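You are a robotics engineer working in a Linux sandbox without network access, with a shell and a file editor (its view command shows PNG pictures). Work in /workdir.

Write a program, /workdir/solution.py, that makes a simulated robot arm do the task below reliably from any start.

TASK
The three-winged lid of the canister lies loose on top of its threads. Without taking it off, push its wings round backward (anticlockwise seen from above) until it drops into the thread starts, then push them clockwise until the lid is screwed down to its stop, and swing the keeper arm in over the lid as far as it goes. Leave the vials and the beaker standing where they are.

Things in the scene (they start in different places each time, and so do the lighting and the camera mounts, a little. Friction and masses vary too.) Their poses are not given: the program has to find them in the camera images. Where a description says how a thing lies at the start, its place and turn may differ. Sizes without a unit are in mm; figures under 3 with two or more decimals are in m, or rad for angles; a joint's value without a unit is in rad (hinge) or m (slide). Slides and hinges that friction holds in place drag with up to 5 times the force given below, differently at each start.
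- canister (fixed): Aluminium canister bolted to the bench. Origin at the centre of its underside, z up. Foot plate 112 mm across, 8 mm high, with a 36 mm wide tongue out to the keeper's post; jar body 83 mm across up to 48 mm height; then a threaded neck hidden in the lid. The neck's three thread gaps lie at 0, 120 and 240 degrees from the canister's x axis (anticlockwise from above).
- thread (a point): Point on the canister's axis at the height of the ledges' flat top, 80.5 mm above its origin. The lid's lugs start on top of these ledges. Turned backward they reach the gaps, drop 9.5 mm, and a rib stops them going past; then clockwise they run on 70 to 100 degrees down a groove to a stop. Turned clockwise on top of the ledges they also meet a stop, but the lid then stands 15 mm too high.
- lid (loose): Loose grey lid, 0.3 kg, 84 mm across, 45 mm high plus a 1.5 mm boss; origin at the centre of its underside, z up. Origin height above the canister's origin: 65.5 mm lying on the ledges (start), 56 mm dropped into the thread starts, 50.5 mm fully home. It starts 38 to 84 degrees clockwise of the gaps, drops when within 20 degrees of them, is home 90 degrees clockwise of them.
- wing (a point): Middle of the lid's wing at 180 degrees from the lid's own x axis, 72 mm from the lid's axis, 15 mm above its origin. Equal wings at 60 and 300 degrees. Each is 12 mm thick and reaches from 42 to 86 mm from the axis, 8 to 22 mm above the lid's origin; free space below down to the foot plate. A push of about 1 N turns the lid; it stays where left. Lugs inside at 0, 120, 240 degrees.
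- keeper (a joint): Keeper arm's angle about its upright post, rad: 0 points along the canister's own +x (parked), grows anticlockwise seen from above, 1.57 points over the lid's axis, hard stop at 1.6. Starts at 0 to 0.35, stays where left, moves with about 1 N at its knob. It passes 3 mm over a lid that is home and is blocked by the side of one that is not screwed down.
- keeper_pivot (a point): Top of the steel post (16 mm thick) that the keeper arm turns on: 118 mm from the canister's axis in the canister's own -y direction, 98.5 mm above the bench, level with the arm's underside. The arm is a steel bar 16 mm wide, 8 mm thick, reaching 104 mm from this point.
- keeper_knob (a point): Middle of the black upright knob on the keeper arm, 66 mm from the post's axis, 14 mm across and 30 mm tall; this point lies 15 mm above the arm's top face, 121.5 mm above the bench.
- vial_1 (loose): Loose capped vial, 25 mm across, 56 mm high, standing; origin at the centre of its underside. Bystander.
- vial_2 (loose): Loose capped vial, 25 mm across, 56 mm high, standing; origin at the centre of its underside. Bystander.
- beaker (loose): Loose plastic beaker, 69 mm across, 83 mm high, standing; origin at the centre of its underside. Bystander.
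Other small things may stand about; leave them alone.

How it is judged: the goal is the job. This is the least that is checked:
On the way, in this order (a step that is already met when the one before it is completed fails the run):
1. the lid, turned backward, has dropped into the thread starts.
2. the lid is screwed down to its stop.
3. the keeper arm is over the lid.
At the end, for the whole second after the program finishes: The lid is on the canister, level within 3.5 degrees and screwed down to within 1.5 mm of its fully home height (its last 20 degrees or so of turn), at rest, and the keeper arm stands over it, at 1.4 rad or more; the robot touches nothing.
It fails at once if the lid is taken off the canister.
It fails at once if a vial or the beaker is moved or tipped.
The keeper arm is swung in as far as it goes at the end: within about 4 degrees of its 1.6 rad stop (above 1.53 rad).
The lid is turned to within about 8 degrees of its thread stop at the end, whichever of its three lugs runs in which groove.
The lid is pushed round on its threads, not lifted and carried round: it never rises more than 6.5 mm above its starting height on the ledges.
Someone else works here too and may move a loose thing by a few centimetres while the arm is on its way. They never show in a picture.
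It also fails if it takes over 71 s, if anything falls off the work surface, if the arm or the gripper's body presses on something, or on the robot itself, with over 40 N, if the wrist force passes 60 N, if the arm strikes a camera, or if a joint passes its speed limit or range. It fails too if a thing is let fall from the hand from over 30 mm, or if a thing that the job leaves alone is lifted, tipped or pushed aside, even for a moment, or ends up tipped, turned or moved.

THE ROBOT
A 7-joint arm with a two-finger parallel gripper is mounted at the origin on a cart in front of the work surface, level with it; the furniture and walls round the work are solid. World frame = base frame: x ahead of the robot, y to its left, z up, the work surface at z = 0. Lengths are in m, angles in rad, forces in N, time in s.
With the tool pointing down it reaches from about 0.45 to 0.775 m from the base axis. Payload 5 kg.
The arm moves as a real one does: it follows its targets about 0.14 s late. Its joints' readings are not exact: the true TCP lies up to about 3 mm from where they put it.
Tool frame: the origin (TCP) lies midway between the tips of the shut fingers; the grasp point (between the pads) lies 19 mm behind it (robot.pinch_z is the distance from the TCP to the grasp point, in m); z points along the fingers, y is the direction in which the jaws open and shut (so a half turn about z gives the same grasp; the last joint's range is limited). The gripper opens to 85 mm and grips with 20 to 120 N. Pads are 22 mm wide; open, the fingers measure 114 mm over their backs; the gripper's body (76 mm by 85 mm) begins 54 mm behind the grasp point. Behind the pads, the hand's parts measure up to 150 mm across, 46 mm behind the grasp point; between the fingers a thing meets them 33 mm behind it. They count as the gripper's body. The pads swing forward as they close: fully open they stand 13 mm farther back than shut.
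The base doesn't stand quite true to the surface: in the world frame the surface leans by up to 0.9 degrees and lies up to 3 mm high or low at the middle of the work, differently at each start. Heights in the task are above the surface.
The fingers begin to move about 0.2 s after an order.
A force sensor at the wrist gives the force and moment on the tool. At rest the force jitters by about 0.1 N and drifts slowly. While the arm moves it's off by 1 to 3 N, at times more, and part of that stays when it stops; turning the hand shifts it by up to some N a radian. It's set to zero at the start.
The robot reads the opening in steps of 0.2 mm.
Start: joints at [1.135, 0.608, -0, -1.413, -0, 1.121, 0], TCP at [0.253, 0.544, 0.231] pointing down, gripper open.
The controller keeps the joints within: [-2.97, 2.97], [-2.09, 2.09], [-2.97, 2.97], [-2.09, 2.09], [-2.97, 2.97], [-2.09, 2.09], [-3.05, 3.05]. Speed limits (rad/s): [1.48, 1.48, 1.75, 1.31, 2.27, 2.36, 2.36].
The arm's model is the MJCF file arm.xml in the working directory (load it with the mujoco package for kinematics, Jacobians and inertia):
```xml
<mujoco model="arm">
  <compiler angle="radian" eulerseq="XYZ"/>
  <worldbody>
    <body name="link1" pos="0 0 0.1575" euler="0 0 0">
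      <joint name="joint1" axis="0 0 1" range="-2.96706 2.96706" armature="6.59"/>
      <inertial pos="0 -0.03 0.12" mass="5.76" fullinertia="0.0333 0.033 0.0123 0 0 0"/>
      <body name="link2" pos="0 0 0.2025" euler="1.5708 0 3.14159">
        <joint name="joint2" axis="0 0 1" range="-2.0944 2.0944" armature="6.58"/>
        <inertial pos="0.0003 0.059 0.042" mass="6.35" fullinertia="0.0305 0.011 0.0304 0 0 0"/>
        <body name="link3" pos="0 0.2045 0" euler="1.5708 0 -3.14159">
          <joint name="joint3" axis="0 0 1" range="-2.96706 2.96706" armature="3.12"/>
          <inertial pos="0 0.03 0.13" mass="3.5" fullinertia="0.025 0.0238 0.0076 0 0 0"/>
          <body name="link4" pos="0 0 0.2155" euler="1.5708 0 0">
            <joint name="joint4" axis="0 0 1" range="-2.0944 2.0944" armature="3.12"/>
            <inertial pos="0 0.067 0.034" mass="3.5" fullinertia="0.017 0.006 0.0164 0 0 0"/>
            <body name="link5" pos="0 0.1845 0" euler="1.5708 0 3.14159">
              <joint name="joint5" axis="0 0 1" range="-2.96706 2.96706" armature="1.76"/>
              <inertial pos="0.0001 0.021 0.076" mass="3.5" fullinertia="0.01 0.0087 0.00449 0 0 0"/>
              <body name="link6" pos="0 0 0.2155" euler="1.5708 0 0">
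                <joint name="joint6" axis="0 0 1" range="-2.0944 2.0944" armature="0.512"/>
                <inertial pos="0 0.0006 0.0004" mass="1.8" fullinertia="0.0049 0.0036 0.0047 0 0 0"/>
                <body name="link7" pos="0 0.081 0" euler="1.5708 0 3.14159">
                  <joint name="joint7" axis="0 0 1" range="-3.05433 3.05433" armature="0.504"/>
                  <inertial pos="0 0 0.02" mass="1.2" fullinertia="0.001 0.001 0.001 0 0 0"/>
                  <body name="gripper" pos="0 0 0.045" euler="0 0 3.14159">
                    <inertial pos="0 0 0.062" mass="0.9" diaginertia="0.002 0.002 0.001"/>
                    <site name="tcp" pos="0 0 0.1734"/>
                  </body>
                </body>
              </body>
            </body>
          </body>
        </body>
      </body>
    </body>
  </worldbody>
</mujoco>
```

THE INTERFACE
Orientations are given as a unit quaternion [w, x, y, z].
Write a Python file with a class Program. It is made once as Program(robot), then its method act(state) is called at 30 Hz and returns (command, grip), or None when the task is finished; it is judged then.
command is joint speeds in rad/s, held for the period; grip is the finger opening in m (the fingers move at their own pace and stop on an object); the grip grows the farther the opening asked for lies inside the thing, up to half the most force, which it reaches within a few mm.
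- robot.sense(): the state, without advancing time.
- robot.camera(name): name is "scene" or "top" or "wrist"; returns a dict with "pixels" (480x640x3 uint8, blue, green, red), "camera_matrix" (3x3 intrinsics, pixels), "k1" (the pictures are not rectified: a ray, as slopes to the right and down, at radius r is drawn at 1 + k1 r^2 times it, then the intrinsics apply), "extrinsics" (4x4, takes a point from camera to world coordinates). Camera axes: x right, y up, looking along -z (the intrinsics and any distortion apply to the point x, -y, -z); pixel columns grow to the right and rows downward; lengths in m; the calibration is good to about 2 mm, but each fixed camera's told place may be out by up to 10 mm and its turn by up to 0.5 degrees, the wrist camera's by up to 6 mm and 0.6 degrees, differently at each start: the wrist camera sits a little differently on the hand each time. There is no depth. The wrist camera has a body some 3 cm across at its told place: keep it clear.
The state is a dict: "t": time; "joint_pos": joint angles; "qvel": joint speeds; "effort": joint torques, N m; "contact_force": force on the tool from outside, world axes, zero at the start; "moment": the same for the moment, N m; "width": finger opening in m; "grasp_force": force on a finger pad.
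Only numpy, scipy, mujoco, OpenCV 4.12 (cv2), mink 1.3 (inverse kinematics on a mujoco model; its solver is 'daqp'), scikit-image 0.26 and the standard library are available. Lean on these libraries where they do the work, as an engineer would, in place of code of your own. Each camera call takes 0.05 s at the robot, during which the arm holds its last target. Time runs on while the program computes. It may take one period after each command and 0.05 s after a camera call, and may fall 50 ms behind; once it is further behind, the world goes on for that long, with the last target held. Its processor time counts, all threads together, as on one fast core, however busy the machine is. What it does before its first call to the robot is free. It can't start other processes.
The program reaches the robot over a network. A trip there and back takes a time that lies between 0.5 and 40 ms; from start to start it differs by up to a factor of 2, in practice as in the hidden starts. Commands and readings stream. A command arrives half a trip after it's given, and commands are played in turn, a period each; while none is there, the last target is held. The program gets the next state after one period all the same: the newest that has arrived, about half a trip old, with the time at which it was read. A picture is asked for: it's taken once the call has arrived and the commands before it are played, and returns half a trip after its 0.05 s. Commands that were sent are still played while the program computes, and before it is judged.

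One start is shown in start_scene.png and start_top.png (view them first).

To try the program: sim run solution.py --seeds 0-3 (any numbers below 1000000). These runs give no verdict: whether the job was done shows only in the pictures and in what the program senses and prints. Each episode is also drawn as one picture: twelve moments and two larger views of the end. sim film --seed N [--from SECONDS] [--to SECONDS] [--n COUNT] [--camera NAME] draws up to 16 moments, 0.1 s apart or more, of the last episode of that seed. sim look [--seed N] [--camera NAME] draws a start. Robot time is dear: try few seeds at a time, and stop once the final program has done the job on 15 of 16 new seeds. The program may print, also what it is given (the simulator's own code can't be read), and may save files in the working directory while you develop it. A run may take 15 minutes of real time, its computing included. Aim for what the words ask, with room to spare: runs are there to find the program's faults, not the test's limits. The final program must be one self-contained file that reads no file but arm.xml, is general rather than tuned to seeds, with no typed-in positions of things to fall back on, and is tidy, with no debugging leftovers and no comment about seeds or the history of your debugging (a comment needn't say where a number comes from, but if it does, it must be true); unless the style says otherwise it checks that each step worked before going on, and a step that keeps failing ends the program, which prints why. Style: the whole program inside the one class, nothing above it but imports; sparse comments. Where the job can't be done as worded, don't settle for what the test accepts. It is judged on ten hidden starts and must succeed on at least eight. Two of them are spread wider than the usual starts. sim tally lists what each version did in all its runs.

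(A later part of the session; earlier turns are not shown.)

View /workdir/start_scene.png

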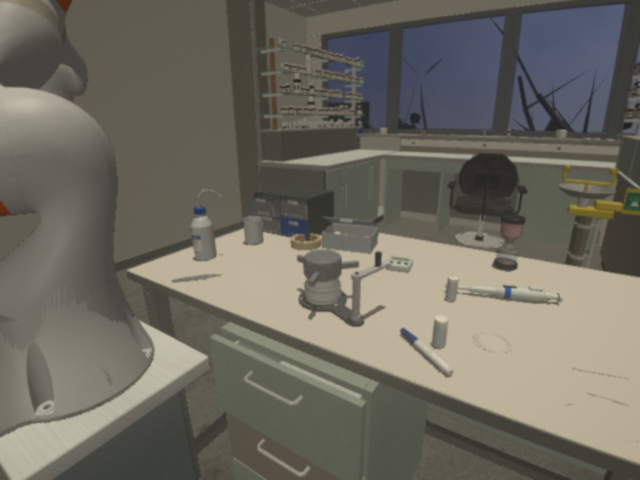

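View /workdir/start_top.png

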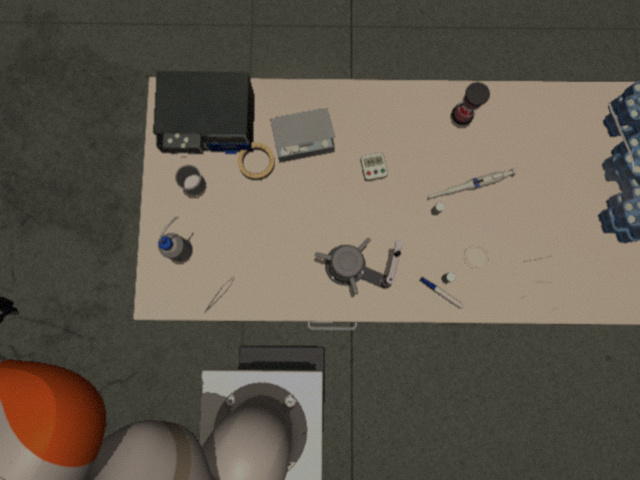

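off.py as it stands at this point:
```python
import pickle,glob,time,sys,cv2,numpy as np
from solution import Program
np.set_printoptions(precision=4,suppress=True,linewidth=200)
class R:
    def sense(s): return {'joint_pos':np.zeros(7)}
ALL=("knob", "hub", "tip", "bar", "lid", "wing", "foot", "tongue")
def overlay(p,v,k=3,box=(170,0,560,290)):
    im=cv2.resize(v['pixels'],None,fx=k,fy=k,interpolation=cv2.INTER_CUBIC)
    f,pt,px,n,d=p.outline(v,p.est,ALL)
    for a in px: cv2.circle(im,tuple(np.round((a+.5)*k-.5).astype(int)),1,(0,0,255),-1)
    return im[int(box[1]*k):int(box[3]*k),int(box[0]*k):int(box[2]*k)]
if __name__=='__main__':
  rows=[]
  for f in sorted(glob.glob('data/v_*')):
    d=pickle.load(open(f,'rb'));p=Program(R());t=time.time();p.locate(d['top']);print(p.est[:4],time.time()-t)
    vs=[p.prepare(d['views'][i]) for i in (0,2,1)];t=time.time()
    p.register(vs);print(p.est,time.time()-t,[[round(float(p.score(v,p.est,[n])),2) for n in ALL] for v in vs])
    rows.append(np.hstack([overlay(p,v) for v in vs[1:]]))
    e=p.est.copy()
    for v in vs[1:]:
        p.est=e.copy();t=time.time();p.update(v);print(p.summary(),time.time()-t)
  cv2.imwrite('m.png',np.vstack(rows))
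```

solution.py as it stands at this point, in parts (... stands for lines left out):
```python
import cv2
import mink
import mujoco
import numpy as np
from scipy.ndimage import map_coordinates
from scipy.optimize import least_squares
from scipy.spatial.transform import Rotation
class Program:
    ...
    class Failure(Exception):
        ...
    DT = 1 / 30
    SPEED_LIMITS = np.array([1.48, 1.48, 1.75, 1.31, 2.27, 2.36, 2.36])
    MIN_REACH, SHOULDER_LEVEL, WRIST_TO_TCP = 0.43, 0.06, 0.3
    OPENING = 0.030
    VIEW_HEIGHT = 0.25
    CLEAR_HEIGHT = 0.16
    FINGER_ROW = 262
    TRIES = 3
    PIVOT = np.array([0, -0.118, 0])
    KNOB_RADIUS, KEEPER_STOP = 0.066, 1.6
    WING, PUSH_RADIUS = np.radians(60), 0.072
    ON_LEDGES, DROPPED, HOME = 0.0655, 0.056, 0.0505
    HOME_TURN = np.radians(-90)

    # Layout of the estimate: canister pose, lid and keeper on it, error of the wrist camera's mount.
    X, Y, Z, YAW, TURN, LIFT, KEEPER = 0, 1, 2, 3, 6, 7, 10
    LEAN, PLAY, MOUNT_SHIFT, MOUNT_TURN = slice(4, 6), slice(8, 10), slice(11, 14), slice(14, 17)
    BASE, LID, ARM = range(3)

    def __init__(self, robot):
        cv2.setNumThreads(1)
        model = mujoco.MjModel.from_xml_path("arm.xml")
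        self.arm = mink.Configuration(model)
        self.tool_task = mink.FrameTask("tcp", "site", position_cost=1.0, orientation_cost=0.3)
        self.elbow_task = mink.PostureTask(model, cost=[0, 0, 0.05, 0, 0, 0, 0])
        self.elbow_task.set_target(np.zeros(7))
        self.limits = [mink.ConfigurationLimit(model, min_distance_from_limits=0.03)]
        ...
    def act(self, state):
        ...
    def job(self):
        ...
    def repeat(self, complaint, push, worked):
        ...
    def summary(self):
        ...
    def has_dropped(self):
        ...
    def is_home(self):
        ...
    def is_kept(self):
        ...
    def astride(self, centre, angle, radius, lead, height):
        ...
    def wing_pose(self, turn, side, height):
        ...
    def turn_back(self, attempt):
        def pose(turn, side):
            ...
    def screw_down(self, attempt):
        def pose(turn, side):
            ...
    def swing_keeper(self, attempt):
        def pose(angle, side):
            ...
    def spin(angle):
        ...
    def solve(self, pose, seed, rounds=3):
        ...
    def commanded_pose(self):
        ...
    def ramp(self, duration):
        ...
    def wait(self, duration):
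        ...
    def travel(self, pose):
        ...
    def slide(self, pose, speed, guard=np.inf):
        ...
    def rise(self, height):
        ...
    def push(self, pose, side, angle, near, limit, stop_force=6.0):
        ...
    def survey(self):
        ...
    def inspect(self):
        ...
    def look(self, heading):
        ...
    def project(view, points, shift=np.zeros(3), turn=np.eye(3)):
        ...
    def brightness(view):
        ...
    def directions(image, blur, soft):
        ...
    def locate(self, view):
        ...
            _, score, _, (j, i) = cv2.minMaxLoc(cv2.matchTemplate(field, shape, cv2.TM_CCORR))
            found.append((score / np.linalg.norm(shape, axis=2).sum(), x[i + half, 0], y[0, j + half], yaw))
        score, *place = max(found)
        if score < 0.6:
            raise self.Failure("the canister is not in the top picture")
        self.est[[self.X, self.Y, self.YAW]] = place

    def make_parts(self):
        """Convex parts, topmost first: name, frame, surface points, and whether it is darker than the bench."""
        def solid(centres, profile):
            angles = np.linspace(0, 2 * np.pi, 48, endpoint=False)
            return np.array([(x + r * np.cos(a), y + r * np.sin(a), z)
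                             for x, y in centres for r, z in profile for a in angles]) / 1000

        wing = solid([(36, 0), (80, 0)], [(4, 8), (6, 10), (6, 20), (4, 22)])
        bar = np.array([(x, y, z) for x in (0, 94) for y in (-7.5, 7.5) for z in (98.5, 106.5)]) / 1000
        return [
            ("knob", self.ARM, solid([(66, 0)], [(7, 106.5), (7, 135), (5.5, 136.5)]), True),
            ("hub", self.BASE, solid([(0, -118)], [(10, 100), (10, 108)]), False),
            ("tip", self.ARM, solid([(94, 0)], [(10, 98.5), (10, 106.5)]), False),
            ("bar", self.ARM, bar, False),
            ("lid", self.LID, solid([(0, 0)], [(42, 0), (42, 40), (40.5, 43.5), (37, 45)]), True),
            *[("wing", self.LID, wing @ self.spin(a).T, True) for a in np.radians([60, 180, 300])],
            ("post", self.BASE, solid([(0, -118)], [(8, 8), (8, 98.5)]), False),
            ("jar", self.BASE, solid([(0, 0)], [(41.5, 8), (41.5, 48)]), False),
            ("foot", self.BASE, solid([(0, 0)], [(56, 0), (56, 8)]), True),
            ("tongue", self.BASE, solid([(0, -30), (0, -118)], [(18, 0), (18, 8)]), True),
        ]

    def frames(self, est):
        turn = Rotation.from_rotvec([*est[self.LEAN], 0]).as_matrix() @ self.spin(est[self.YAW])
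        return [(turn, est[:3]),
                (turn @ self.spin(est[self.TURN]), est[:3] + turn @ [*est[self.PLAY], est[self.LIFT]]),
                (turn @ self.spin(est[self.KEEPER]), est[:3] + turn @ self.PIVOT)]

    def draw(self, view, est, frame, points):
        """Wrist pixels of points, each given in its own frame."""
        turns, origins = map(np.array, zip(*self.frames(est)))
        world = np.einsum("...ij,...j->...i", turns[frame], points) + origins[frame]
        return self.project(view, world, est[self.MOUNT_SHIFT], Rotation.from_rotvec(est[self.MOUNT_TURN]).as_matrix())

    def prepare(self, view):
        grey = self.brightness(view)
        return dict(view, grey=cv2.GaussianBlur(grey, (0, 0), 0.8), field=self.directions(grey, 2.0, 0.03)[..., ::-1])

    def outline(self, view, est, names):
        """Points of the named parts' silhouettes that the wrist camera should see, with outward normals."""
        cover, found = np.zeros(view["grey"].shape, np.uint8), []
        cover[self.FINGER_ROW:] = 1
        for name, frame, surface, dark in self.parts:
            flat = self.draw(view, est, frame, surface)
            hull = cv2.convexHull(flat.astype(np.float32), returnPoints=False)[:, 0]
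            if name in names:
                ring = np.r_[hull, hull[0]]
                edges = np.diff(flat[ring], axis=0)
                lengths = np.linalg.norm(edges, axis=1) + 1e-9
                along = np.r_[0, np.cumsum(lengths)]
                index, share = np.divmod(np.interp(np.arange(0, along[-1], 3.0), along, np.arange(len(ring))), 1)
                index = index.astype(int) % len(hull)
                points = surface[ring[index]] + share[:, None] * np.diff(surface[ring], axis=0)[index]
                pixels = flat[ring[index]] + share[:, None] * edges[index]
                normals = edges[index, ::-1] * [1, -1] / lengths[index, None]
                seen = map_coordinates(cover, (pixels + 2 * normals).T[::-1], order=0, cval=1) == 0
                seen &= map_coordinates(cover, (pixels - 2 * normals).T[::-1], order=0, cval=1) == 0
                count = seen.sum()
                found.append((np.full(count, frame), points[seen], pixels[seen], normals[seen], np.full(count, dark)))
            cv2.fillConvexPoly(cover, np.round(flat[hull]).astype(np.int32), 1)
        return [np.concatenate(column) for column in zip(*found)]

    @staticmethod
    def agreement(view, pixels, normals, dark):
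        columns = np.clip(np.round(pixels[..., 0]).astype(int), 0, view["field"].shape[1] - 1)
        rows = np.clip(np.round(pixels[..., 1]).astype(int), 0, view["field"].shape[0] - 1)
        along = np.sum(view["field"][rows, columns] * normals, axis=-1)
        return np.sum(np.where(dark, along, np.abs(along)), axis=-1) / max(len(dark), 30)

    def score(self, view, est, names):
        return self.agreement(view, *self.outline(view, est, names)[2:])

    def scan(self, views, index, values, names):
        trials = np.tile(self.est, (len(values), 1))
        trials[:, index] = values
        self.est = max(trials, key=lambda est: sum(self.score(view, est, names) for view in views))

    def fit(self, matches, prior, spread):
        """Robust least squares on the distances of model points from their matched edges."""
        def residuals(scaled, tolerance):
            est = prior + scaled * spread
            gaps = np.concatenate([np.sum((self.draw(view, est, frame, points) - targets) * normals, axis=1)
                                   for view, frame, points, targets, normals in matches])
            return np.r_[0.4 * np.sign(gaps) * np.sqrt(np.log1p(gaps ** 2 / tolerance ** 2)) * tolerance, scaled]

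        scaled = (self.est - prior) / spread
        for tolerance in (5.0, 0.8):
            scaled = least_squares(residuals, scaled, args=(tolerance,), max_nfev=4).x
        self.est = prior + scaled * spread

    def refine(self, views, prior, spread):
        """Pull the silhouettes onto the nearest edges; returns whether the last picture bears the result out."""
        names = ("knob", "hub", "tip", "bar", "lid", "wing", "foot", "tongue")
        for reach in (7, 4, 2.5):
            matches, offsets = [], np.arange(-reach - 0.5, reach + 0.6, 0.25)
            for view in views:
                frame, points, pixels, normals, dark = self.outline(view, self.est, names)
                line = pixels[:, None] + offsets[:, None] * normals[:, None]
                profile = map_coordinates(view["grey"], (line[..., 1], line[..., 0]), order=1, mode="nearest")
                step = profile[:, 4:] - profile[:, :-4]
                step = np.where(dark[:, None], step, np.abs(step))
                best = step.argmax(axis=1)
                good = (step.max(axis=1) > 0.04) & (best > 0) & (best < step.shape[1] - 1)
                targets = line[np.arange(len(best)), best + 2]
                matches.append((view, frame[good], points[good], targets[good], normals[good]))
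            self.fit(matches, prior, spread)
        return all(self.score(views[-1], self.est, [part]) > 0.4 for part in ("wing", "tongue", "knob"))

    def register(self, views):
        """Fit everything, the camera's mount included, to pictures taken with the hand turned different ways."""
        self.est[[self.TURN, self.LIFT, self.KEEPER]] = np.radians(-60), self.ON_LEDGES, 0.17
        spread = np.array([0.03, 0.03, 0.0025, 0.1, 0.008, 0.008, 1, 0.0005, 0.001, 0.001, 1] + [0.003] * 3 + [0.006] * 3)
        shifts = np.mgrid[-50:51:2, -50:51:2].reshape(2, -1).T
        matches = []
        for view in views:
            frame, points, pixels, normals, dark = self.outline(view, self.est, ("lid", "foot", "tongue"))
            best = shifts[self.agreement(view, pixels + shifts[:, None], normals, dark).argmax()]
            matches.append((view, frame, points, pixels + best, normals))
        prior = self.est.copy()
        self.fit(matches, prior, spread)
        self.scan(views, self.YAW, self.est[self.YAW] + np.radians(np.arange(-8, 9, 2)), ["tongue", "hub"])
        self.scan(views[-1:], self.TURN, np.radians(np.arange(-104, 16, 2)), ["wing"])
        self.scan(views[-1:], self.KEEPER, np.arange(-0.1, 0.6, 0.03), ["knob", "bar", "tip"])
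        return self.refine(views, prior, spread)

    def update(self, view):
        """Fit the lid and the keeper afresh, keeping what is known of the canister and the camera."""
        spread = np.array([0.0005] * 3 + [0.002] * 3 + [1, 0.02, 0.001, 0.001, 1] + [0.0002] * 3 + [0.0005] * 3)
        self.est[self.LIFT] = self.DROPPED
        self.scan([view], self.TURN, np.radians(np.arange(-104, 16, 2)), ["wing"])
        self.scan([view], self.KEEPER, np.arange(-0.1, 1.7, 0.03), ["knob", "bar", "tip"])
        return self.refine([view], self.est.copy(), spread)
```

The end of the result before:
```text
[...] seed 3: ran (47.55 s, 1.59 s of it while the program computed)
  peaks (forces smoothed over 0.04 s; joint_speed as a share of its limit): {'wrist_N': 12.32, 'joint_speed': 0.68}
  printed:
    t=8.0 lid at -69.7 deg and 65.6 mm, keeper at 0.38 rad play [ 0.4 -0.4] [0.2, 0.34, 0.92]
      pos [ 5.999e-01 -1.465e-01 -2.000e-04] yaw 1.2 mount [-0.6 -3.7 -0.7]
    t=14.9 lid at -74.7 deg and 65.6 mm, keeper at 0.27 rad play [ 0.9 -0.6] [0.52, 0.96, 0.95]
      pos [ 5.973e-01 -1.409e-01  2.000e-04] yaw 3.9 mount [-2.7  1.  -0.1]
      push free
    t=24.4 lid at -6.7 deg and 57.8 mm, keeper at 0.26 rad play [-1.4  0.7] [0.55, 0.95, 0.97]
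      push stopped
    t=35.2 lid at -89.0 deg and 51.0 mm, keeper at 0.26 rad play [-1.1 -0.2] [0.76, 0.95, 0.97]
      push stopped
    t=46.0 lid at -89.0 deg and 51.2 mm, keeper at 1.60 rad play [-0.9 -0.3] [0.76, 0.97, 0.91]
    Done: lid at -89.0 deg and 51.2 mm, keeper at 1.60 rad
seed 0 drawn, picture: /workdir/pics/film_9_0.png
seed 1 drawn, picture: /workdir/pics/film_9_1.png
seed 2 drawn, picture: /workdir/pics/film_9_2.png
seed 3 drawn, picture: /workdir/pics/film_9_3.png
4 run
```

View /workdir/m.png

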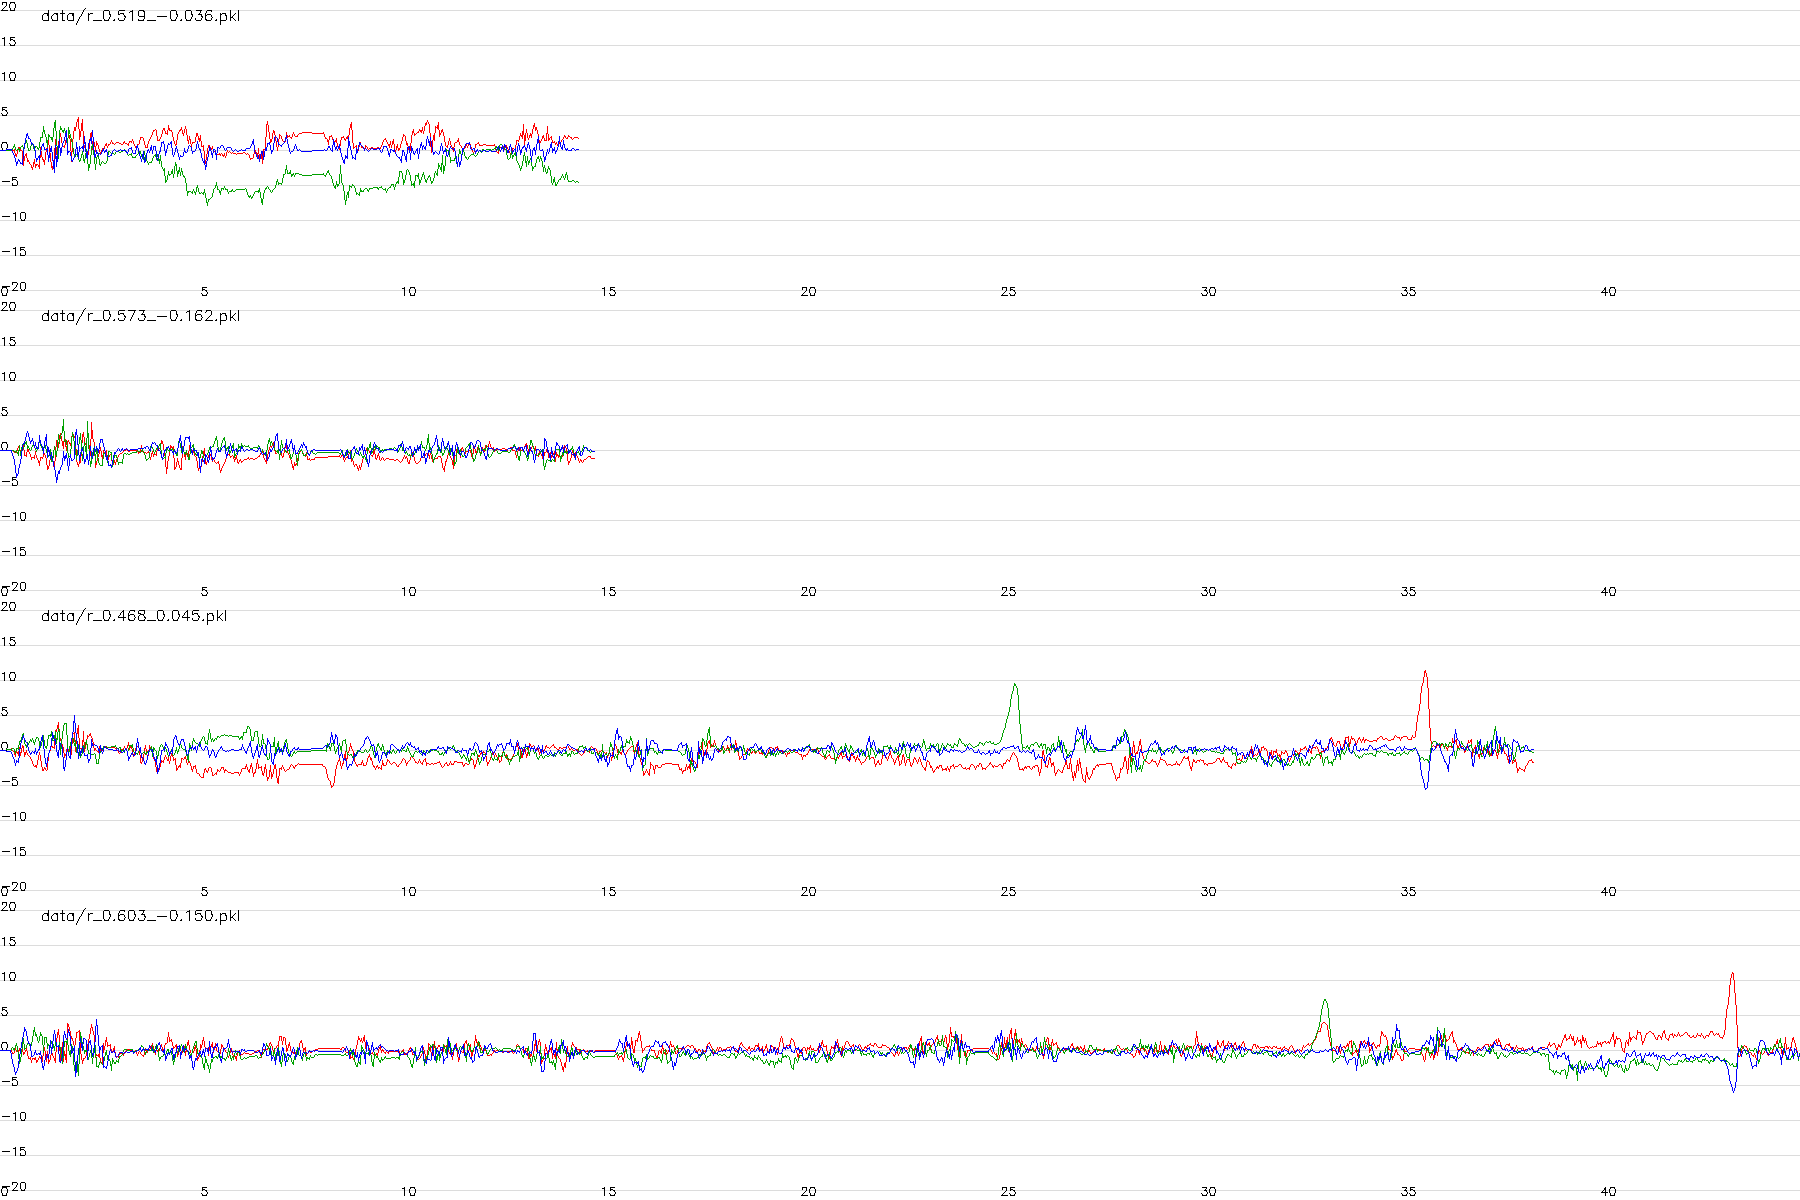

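```bash
cd /workdir; cat > off2.py <<'E'
from off import *
rows=[]
for f in ['data/r_0.519_-0.036.pkl','data/r_0.573_-0.162.pkl','data/r_0.603_-0.150.pkl']:
    d=pickle.load(open(f,'rb'));p=Program(R());p.locate(d['top']);print(p.est[:4])
    vs=[p.prepare(v) for v in d['pics'][:3]]
    of=p.fit
    def fit(*a):
        of(*a);print('  ',p.est)
    p.fit=fit
    print(p.register(vs))
    rows.append(np.hstack([overlay(p,v,2,(150,0,520,300)) for v in vs]))
cv2.imwrite('m.png',np.vstack(rows))
E
python off2.py
```

View /workdir/m.png

```text
[ 0.519  -0.036   0.     -0.5236]
   [ 0.5055 -0.0443  0.0013 -0.5291 -0.0063  0.0088 -1.0373  0.0655  0.0008  0.0013  0.17   -0.0004 -0.0014 -0.0023  0.0051 -0.0011 -0.0004]
   [ 0.5065 -0.0413  0.0019 -0.5358  0.0023  0.007  -0.7845  0.0658  0.0012 -0.0005  0.2557 -0.0004 -0.0013 -0.0032  0.0072 -0.0034 -0.0009]
   [ 0.5065 -0.0411  0.0014 -0.536   0.0039  0.0065 -0.7913  0.0657  0.0009 -0.0004  0.2459  0.0006 -0.0013 -0.0025  0.0069 -0.0013 -0.0003]
   [ 0.5065 -0.0411  0.0013 -0.5355  0.0044  0.0072 -0.7842  0.0657  0.0005 -0.0008  0.2426  0.0004 -0.0008 -0.0022  0.0055 -0.002  -0.0005]
False
[ 0.573  -0.162   0.     -0.5236]
   [ 0.5545 -0.1708  0.001  -0.5313 -0.0083  0.0138 -1.0287  0.0654  0.0012  0.0017  0.17   -0.001  -0.0012 -0.0018  0.0039  0.0014  0.0003]
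   [ 0.5557 -0.1673  0.0012 -0.5144  0.003   0.0095 -0.7425  0.0656  0.0011 -0.0004  0.2314  0.      0.0001 -0.0018  0.0041  0.003   0.0008]
   [ 0.5561 -0.1676 -0.0005 -0.5263  0.0036  0.0056 -0.7385  0.0656  0.0002 -0.0005  0.215   0.0006 -0.0002  0.0007  0.0024  0.003   0.0009]
   [ 0.5563 -0.1678 -0.001  -0.5293  0.002   0.0058 -0.7364  0.0656  0.     -0.0007  0.2071  0.0005 -0.0002  0.0014  0.0016  0.0021  0.0006]
False
[ 0.603  -0.15    0.      0.0349]
   [ 0.5986 -0.1482 -0.0005  0.0329 -0.0005  0.0028 -1.0122  0.0654  0.0004  0.      0.17   -0.0003 -0.0032 -0.0001 -0.008  -0.0013 -0.0004]
   [ 0.5979 -0.1471  0.0001  0.0376  0.0004  0.0011 -1.2287  0.0657  0.0015 -0.0002  0.3659 -0.0014 -0.0044 -0.0013 -0.0002 -0.0033 -0.0011]
   [ 0.5994 -0.1462 -0.      0.0251  0.0052 -0.0036 -1.2174  0.0656  0.0006 -0.0004  0.3737 -0.0008 -0.004  -0.0011 -0.0019 -0.0008 -0.0003]
   [ 0.5999 -0.1465 -0.0002  0.0211  0.0042 -0.0063 -1.2167  0.0656  0.0004 -0.0004  0.3805 -0.0006 -0.0037 -0.0007 -0.0036 -0.0001 -0.    ]
False
```

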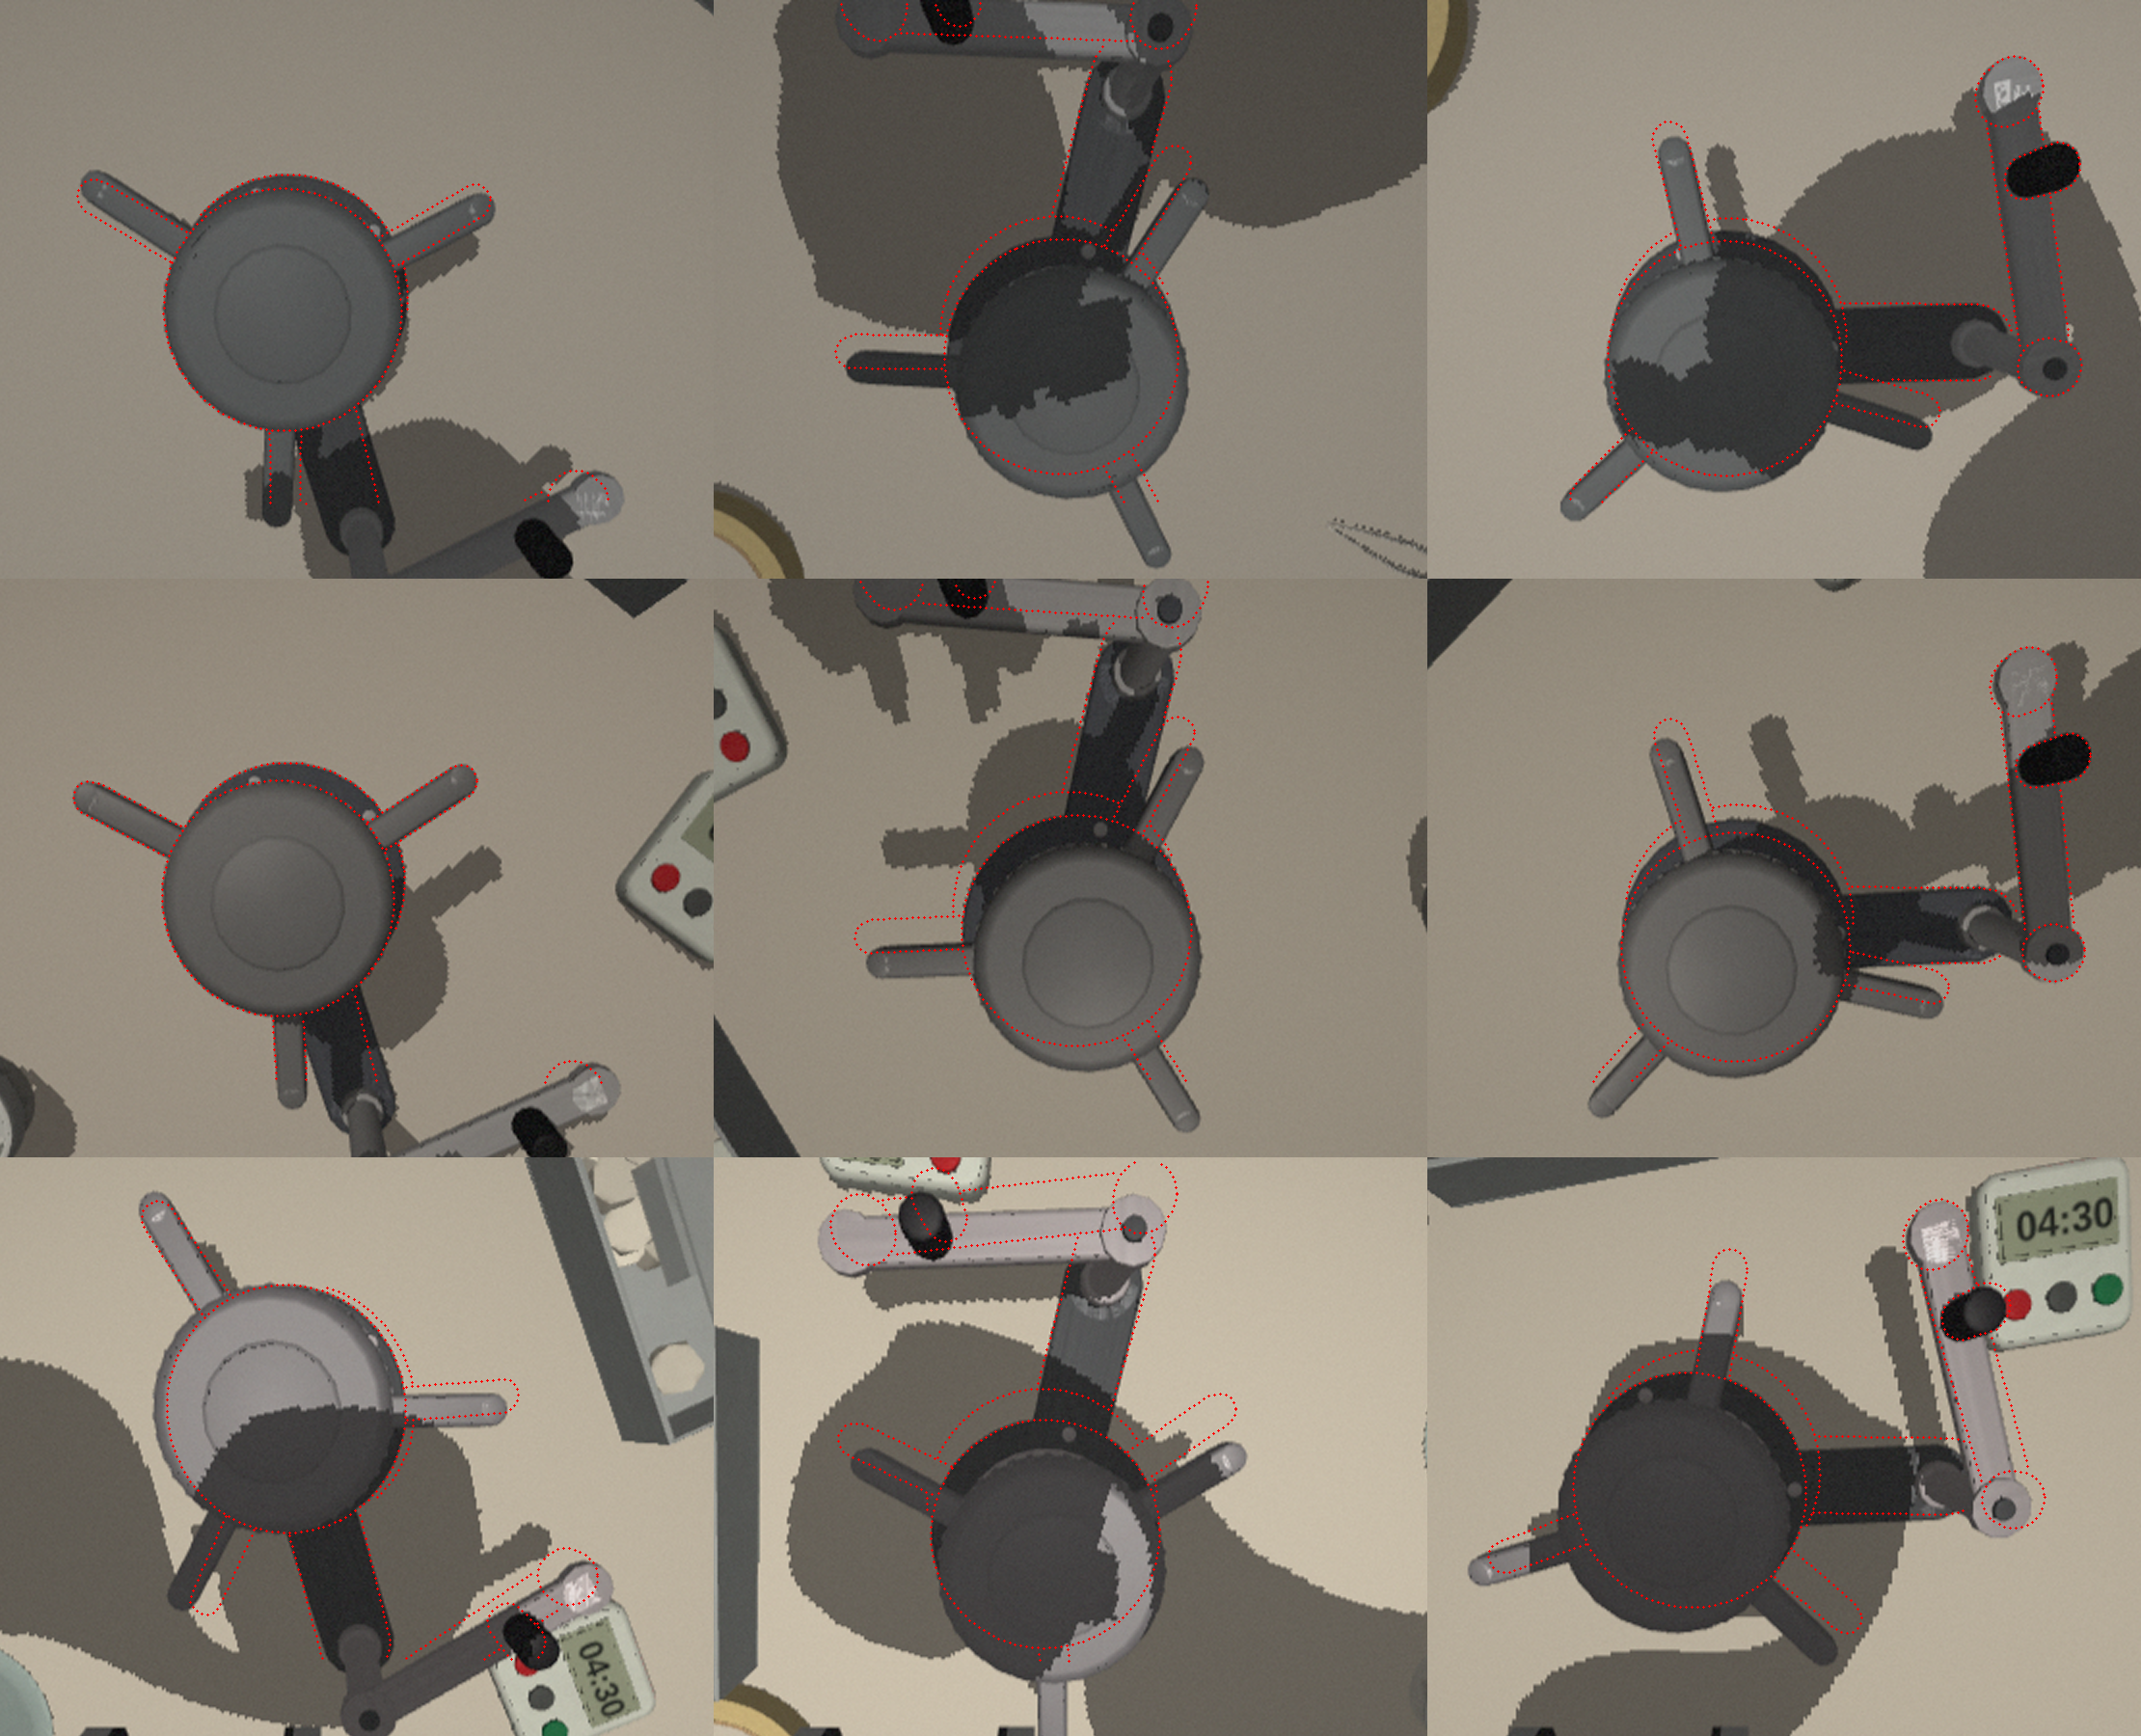

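```bash
cd /workdir; python - <<'E'
s=open('solution.py').read()
a=s.index('    def make_parts')
s=s[:a]+'''    def make_parts(self):
        """Convex parts, topmost first: name, frame and points of the surface."""
        def solid(centres, profile):
            angles = np.linspace(0, 2 * np.pi, 40, endpoint=False)
            return np.array([(x + r * np.cos(a), y + r * np.sin(a), z)
                             for x, y in centres for r, z in profile for a in angles]) / 1000

        wing = solid([(36, 0), (80, 0)], [(4, 8), (6, 10), (6, 20), (4, 22)])
        bar = np.array([(x, y, z) for x in (0, 94) for y in (-7.5, 7.5) for z in (98.5, 106.5)]) / 1000
        return [
            ("knob", self.ARM, solid([(66, 0)], [(7, 106.5), (7, 135), (5.5, 136.5)])),
            ("hub", self.BASE, solid([(0, -118)], [(10, 100), (10, 108)])),
            ("bar", self.ARM, solid([(94, 0)], [(10, 98.5), (10, 106.5)])),
            ("bar", self.ARM, bar),
            ("lid", self.LID, solid([(0, 0)], [(42, 0), (42, 40), (40.5, 43.5), (37, 45)])),
            *[("wing", self.LID, wing @ self.spin(a).T) for a in np.radians([60, 180, 300])],
            ("post", self.BASE, solid([(0, -118)], [(8, 8), (8, 98.5)])),
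            ("jar", self.BASE, solid([(0, 0)], [(41.5, 8), (41.5, 48)])),
            ("foot", self.BASE, solid([(0, 0)], [(56, 0), (56, 8)])),
            ("tongue", self.BASE, solid([(0, -30), (0, -118)], [(18, 0), (18, 8)])),
        ]

    def frames(self, est):
        turn = Rotation.from_rotvec([*est[self.LEAN], 0]).as_matrix() @ self.spin(est[self.YAW])
        return [(turn, est[:3]),
                (turn @ self.spin(est[self.TURN]), est[:3] + turn @ [*est[self.PLAY], est[self.LIFT]]),
                (turn @ self.spin(est[self.KEEPER]), est[:3] + turn @ self.PIVOT)]

    def draw(self, view, est, frame, points):
        """Wrist pixels of points, each given in its own frame."""
        turns, origins = map(np.array, zip(*self.frames(est)))
        world = np.einsum("...ij,...j->...i", turns[frame], points) + origins[frame]
        return self.project(view, world, est[self.MOUNT_SHIFT], Rotation.from_rotvec(est[self.MOUNT_TURN]).as_matrix())

    def prepare(self, view):
        grey = self.brightness(view)
        return dict(view, grey=cv2.GaussianBlur(grey, (0, 0), 0.8), field=self.directions(grey, 2.0, 0.03)[..., ::-1])

    def outline(self, view, est, names):
        """Visible silhouette of the named parts: frames, points, pixels, outward normals, and if darker inside."""
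        flats = [self.draw(view, est, frame, surface) for _, frame, surface in self.parts]
        hulls = [cv2.convexHull(flat.astype(np.float32), returnPoints=False)[:, 0] for flat in flats]
        bench = len(self.parts) + 1
        layers = np.full(view["grey"].shape, bench, np.uint8)
        for layer in range(len(self.parts), 0, -1):
            cv2.fillConvexPoly(layers, np.round(flats[layer - 1][hulls[layer - 1]]).astype(np.int32), layer)
        layers[self.FINGER_ROW:] = 0
        found = []
        for layer, ((name, frame, surface), flat, hull) in enumerate(zip(self.parts, flats, hulls), 1):
            if name not in names:
                continue
            ring = np.r_[hull, hull[0]]
            edges = np.diff(flat[ring], axis=0)
            lengths = np.linalg.norm(edges, axis=1) + 1e-9
            along = np.r_[0, np.cumsum(lengths)]
            index, share = np.divmod(np.interp(np.arange(0, along[-1], 3.0), along, np.arange(len(ring))), 1)
            index = index.astype(int) % len(hull)
            points = surface[ring[index]] + share[:, None] * np.diff(surface[ring], axis=0)[index]
            pixels = flat[ring[index]] + share[:, None] * edges[index]
            normals = edges[index, ::-1] * [1, -1] / lengths[index, None]
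            inside, outside = (map_coordinates(layers, (pixels + d * normals).T[::-1], order=0) for d in (-2, 2))
            seen = (inside == layer) & (outside > layer if name == "knob" else outside == bench)
            count = seen.sum()
            dark = np.full(count, name not in ("hub", "bar"))
            found.append((np.full(count, frame), points[seen], pixels[seen], normals[seen], dark))
        return [np.concatenate(column) for column in zip(*found)]

    @staticmethod
    def agreement(view, pixels, normals, dark):
        """How well the picture's edges bear out a silhouette, from 0 to 1."""
        columns = np.clip(np.round(pixels[..., 0]).astype(int), 0, view["field"].shape[1] - 1)
        rows = np.clip(np.round(pixels[..., 1]).astype(int), 0, view["field"].shape[0] - 1)
        along = np.einsum("...i,...i", view["field"][rows, columns], normals)
        return np.sum(np.where(dark, np.maximum(along, 0), np.abs(along)) ** 2, axis=-1) / max(len(dark), 20)

    def score(self, view, est, names):
        return self.agreement(view, *self.outline(view, est, names)[2:])

    def scan(self, views, index, values, names):
        trials = np.tile(self.est, (len(values), 1))
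        trials[:, index] = values
        self.est = max(trials, key=lambda est: sum(self.score(view, est, names) for view in views))

    def fit(self, matches, prior, spread):
        """Robust least squares on the distances of model points from their matched edges."""
        def residuals(scaled, tolerance):
            est = prior + scaled * spread
            gaps = np.concatenate([np.sum((self.draw(view, est, frame, points) - targets) * normals, axis=1)
                                   for view, frame, points, targets, normals in matches])
            return np.r_[0.4 * tolerance * np.sign(gaps) * np.sqrt(np.log1p((gaps / tolerance) ** 2)), scaled]

        scaled = (self.est - prior) / spread
        for tolerance in (5.0, 0.8):
            scaled = least_squares(residuals, scaled, args=(tolerance,), max_nfev=4).x
        self.est = prior + scaled * spread

    def align(self, view, names, reach):
        """Matches from sliding the whole model over the bench to where it best suits one picture."""
        frame, points, pixels, normals, dark = self.outline(view, self.est, names)
        per_mm = [self.draw(view, self.est + step, frame, points) - pixels for step in 0.001 * np.eye(17)[:2]]
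        shifts = np.mgrid[-reach:reach + 1:1.5, -reach:reach + 1:1.5].reshape(2, -1).T
        trials = pixels + np.tensordot(shifts, per_mm, 1)
        return view, frame, points, trials[self.agreement(view, trials, normals, dark).argmax()], normals

    def snap(self, view, reach):
        """Matches from the strongest edge within reach pixels along each normal."""
        frame, points, pixels, normals, dark = self.outline(view, self.est, self.BODY + self.KEEPER_PARTS + ["wing"])
        line = pixels[:, None] + np.arange(-reach - 0.5, reach + 0.6, 0.25)[:, None] * normals[:, None]
        profile = map_coordinates(view["grey"], (line[..., 1], line[..., 0]), order=1, mode="nearest")
        step = profile[:, 4:] - profile[:, :-4]
        step = np.where(dark[:, None], step, np.abs(step))
        best = step.argmax(axis=1)
        good = (step.max(axis=1) > 0.04) & (best > 0) & (best < step.shape[1] - 1)
        return view, frame[good], points[good], line[good, best[good] + 2], normals[good]

    def refine(self, views, prior, spread):
        """Pull the silhouettes onto the edges; returns whether the pictures bear the result out."""
        for reach in (7, 4, 2.5):
            self.fit([self.snap(view, reach) for view in views], prior, spread)
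        return (all(self.score(view, self.est, self.BODY) > 0.7 for view in views)
                and all(self.score(views[-1], self.est, [part]) > 0.45 for part in ("wing", "knob")))

    def register(self, views):
        """Fit everything, the camera's mount included, to pictures taken with the hand turned different ways."""
        self.est[[self.TURN, self.LIFT, self.KEEPER]] = np.radians(-60), self.ON_LEDGES, 0.17
        prior = self.est.copy()
        spread = np.r_[0.03, 0.03, 0.0025, 0.1, 0.008, 0.008, 1, 0.0005, 0.001, 0.001, 1, [0.003] * 3, [0.006] * 3]
        for names, reach in ((self.BODY, 36), (self.BODY + ["wing"], 18)):
            self.fit([self.align(view, names, reach) for view in views], prior, spread)
            self.scan(views, self.YAW, self.est[self.YAW] + np.radians(np.arange(-6, 7, 1.5)), ["tongue", "hub"])
            self.scan(views, self.TURN, self.TURNS, ["wing"])
        self.scan(views[-1:], self.KEEPER, np.arange(-0.1, 0.7, 0.03), self.KEEPER_PARTS)
        return self.refine(views, prior, spread)

    def update(self, view):
        """Fit the lid and the keeper afresh, keeping what is known of the canister and the camera."""
        spread = np.r_[[0.0005] * 3, [0.002] * 3, 1, 0.02, 0.001, 0.001, 1, [0.0002] * 3, [0.0005] * 3]
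        self.est[self.LIFT], self.est[self.PLAY] = self.DROPPED, 0
        self.scan([view], self.KEEPER, np.arange(-0.1, 1.7, 0.03), self.KEEPER_PARTS)
        self.scan([view], self.TURN, self.TURNS, ["wing"])
        return self.refine([view], self.est.copy(), spread)
'''
s=s.replace('''    BASE, LID, ARM = range(3)
''','''    BASE, LID, ARM = range(3)
    BODY, KEEPER_PARTS = ["lid", "foot", "tongue"], ["knob", "hub", "bar"]
    TURNS = np.radians(np.arange(-104, 16, 2.5))
''')
open('solution.py','w').write(s)
E
cat > stress.py <<'E'
import os;os.environ['OMP_NUM_THREADS']=os.environ['OPENBLAS_NUM_THREADS']='1'
from off import *
from multiprocessing import Pool
from scipy.spatial.transform import Rotation as Rot
def job(a):
    f,k=a;rng=np.random.default_rng(hash(k)+len(f)+int(f[9:12]))
    d=pickle.load(open(f,'rb'));p=Program(R());p.locate(d['top']);rough=p.est.copy();out=[]
    vs=[p.prepare(v) for v in d['pics'][k:k+3]];t=time.time()
    ok=p.register(vs);e=p.est.copy();t=time.time()-t
    sc=lambda v:[round(float(p.score(v,p.est,n)),2) for n in (p.BODY,['wing'],['knob'])]
    out.append(f"{f} {k} {ok} {t:.1f}s {e[:4]} {p.summary()} mount {(e[11:14]*1e3).round(1)} play {(e[8:10]*1e3).round(1)} {[sc(v) for v in vs]}")
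    for v in d['pics'][k+2:]:
        p.est=e.copy();v=p.prepare(v);ok=p.update(v);out.append(f'     {ok} {p.summary()} {sc(v)}')
    bad=[]
    for i in range(int(sys.argv[1])):
        p.est=np.zeros(17);p.est[[0,1,3]]=e[[0,1,3]]+rng.uniform(-1,1,3)*[.024,.024,.08]
        D=np.eye(4);D[:3,3]=rng.uniform(-1,1,3)*.003;D[:3,:3]=Rot.from_rotvec(rng.uniform(-1,1,3)*.005).as_matrix()
        ok=p.register([dict(v,extrinsics=v['extrinsics']@D) for v in vs]);err=abs(p.est-e)
        if not ok or err[:2].max()>.0015 or err[[3,6,10]].max()>.015: bad.append((ok,err[[0,1,3,6,10]]))
    out.append(f'   bad: {bad}')
    return '\n'.join(out)
J=[]
for f in sorted(glob.glob('data/r_*')):
    J.append((f,0))
    if any(x in f for x in ('0.519_-0.036','0.573_-0.162','0.603_-0.150')): J.append((f,3))
with Pool(4) as P:
    for r in P.imap(job,J): print(r)
E
python stress.py 10
```

```text
data/r_0.429_-0.069.pkl 0 True 1.4s [ 0.4257 -0.0689 -0.0012 -0.2238] lid at -81.7 deg and 65.5 mm, keeper at 0.01 rad mount [-3.7 -4.1  0.7] play [ 0.4 -0. ] [[0.93, 0.87, 0.0], [0.92, 0.77, 0.0], [0.93, 0.8, 0.97]]
     True lid at -81.7 deg and 65.1 mm, keeper at 0.01 rad [0.93, 0.8, 0.97]
     True lid at -5.9 deg and 56.2 mm, keeper at 0.01 rad [0.93, 0.74, 0.97]
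     True lid at -89.4 deg and 50.1 mm, keeper at 0.01 rad [0.93, 0.76, 0.97]
     True lid at -89.4 deg and 50.3 mm, keeper at 1.59 rad [0.93, 0.77, 0.97]
   bad: []
data/r_0.468_0.045.pkl 0 True 1.3s [0.4712 0.0311 0.0002 0.0406] lid at -60.2 deg and 65.5 mm, keeper at 0.04 rad mount [1.8 1.5 0.1] play [0.6 0.2] [[0.87, 0.74, 0.0], [0.88, 0.76, 0.0], [0.89, 0.71, 0.88]]
     True lid at -60.2 deg and 64.9 mm, keeper at 0.04 rad [0.89, 0.72, 0.89]
     True lid at -5.4 deg and 55.6 mm, keeper at 0.04 rad [0.9, 0.63, 0.89]
     True lid at -89.5 deg and 49.6 mm, keeper at 0.04 rad [0.89, 0.75, 0.9]
     True lid at -89.4 deg and 49.4 mm, keeper at 1.59 rad [0.9, 0.76, 0.9]
   bad: []
data/r_0.519_-0.036.pkl 0 True 1.4s [ 0.5074 -0.0366  0.0018 -0.4849] lid at -50.4 deg and 65.6 mm, keeper at 0.18 rad mount [-3.8  3.6 -1.8] play [ 0.3 -0. ] [[0.9, 0.73, 0.0], [0.91, 0.81, 0.96], [0.93, 0.89, 0.97]]
     True lid at -50.3 deg and 65.2 mm, keeper at 0.19 rad [0.93, 0.9, 0.97]
     True lid at -50.4 deg and 65.3 mm, keeper at 0.18 rad [0.91, 0.81, 0.72]
     False lid at -50.3 deg and 66.1 mm, keeper at 1.44 rad [0.91, 0.72, 0.26]
     True lid at -50.4 deg and 64.8 mm, keeper at 0.18 rad [0.93, 0.91, 0.97]
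   bad: []
data/r_0.519_-0.036.pkl 3 True 1.4s [ 0.5074 -0.0366  0.0018 -0.4852] lid at -50.4 deg and 65.5 mm, keeper at 0.18 rad mount [-3.7  3.7 -1.7] play [0.3 0.1] [[0.91, 0.81, 0.72], [0.91, 0.72, 0.0], [0.93, 0.9, 0.97]]
     True lid at -50.4 deg and 65.0 mm, keeper at 0.18 rad [0.93, 0.91, 0.96]
   bad: []
data/r_0.549_-0.117.pkl 0 True 1.4s [ 0.5523 -0.1166 -0.001  -0.4179] lid at -75.8 deg and 65.4 mm, keeper at 0.31 rad mount [-1.7 -1.1  1.2] play [0.3 0.3] [[0.91, 0.83, 0.94], [0.93, 0.89, 0.96], [0.92, 0.85, 0.94]]
     True lid at -75.8 deg and 64.8 mm, keeper at 0.31 rad [0.92, 0.86, 0.94]
     True lid at -5.7 deg and 55.9 mm, keeper at 0.30 rad [0.92, 0.87, 0.94]
     True lid at -89.5 deg and 49.5 mm, keeper at 0.31 rad [0.92, 0.84, 0.95]
     True lid at -89.5 deg and 49.5 mm, keeper at 1.60 rad [0.92, 0.84, 0.93]
   bad: []
data/r_0.573_-0.162.pkl 0 True 1.3s [ 0.557  -0.1623 -0.0006 -0.4701] lid at -45.6 deg and 65.4 mm, keeper at 0.13 rad mount [-2.6  3.9  2. ] play [ 0.4 -0.2] [[0.91, 0.87, 0.0], [0.93, 0.87, 0.86], [0.92, 0.89, 0.97]]
     True lid at -45.6 deg and 64.8 mm, keeper at 0.13 rad [0.93, 0.89, 0.97]
     True lid at -45.6 deg and 64.8 mm, keeper at 0.13 rad [0.92, 0.88, 0.72]
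     False lid at -45.5 deg and 65.7 mm, keeper at 1.44 rad [0.91, 0.88, 0.25]
     True lid at -45.6 deg and 64.7 mm, keeper at 0.13 rad [0.93, 0.9, 0.97]
   bad: []
data/r_0.573_-0.162.pkl 3 True 1.2s [ 0.557  -0.1623 -0.0006 -0.47  ] lid at -45.6 deg and 65.4 mm, keeper at 0.13 rad mount [-2.8  3.8  1.9] play [ 0.4 -0.1] [[0.93, 0.88, 0.72], [0.91, 0.88, 0.0], [0.93, 0.89, 0.97]]
     True lid at -45.6 deg and 64.6 mm, keeper at 0.13 rad [0.93, 0.9, 0.96]
   bad: []
data/r_0.603_-0.150.pkl 0 True 1.6s [ 0.5965 -0.14    0.0004  0.0776] lid at -76.4 deg and 65.6 mm, keeper at 0.25 rad mount [-2.2  0.4 -0.5] play [0.1 0.4] [[0.9, 0.74, 0.96], [0.84, 0.83, 0.96], [0.93, 0.81, 0.92]]
     True lid at -76.4 deg and 65.3 mm, keeper at 0.26 rad [0.93, 0.81, 0.92]
     True lid at -76.5 deg and 65.2 mm, keeper at 0.25 rad [0.78, 0.82, 0.95]
     True lid at -76.5 deg and 66.0 mm, keeper at 0.25 rad [0.91, 0.66, 0.53]
     True lid at -76.4 deg and 65.3 mm, keeper at 0.26 rad [0.91, 0.84, 0.94]
     True lid at -7.3 deg and 56.7 mm, keeper at 0.25 rad [0.91, 0.76, 0.94]
     True lid at -89.5 deg and 50.5 mm, keeper at 0.25 rad [0.91, 0.82, 0.94]
     True lid at -89.4 deg and 50.7 mm, keeper at 1.60 rad [0.92, 0.82, 0.96]
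   bad: []
data/r_0.603_-0.150.pkl 3 True 1.4s [ 0.5964 -0.1399  0.0005  0.0777] lid at -76.5 deg and 65.5 mm, keeper at 0.25 rad mount [-2.1  0.7 -0.6] play [0.1 0.2] [[0.78, 0.82, 0.95], [0.91, 0.66, 0.53], [0.91, 0.84, 0.89]]
     True lid at -76.4 deg and 65.1 mm, keeper at 0.25 rad [0.91, 0.84, 0.94]
     True lid at -7.3 deg and 56.4 mm, keeper at 0.25 rad [0.91, 0.76, 0.94]
     True lid at -89.5 deg and 50.3 mm, keeper at 0.25 rad [0.91, 0.81, 0.94]
     True lid at -89.5 deg and 50.5 mm, keeper at 1.60 rad [0.92, 0.82, 0.96]
   bad: []
```

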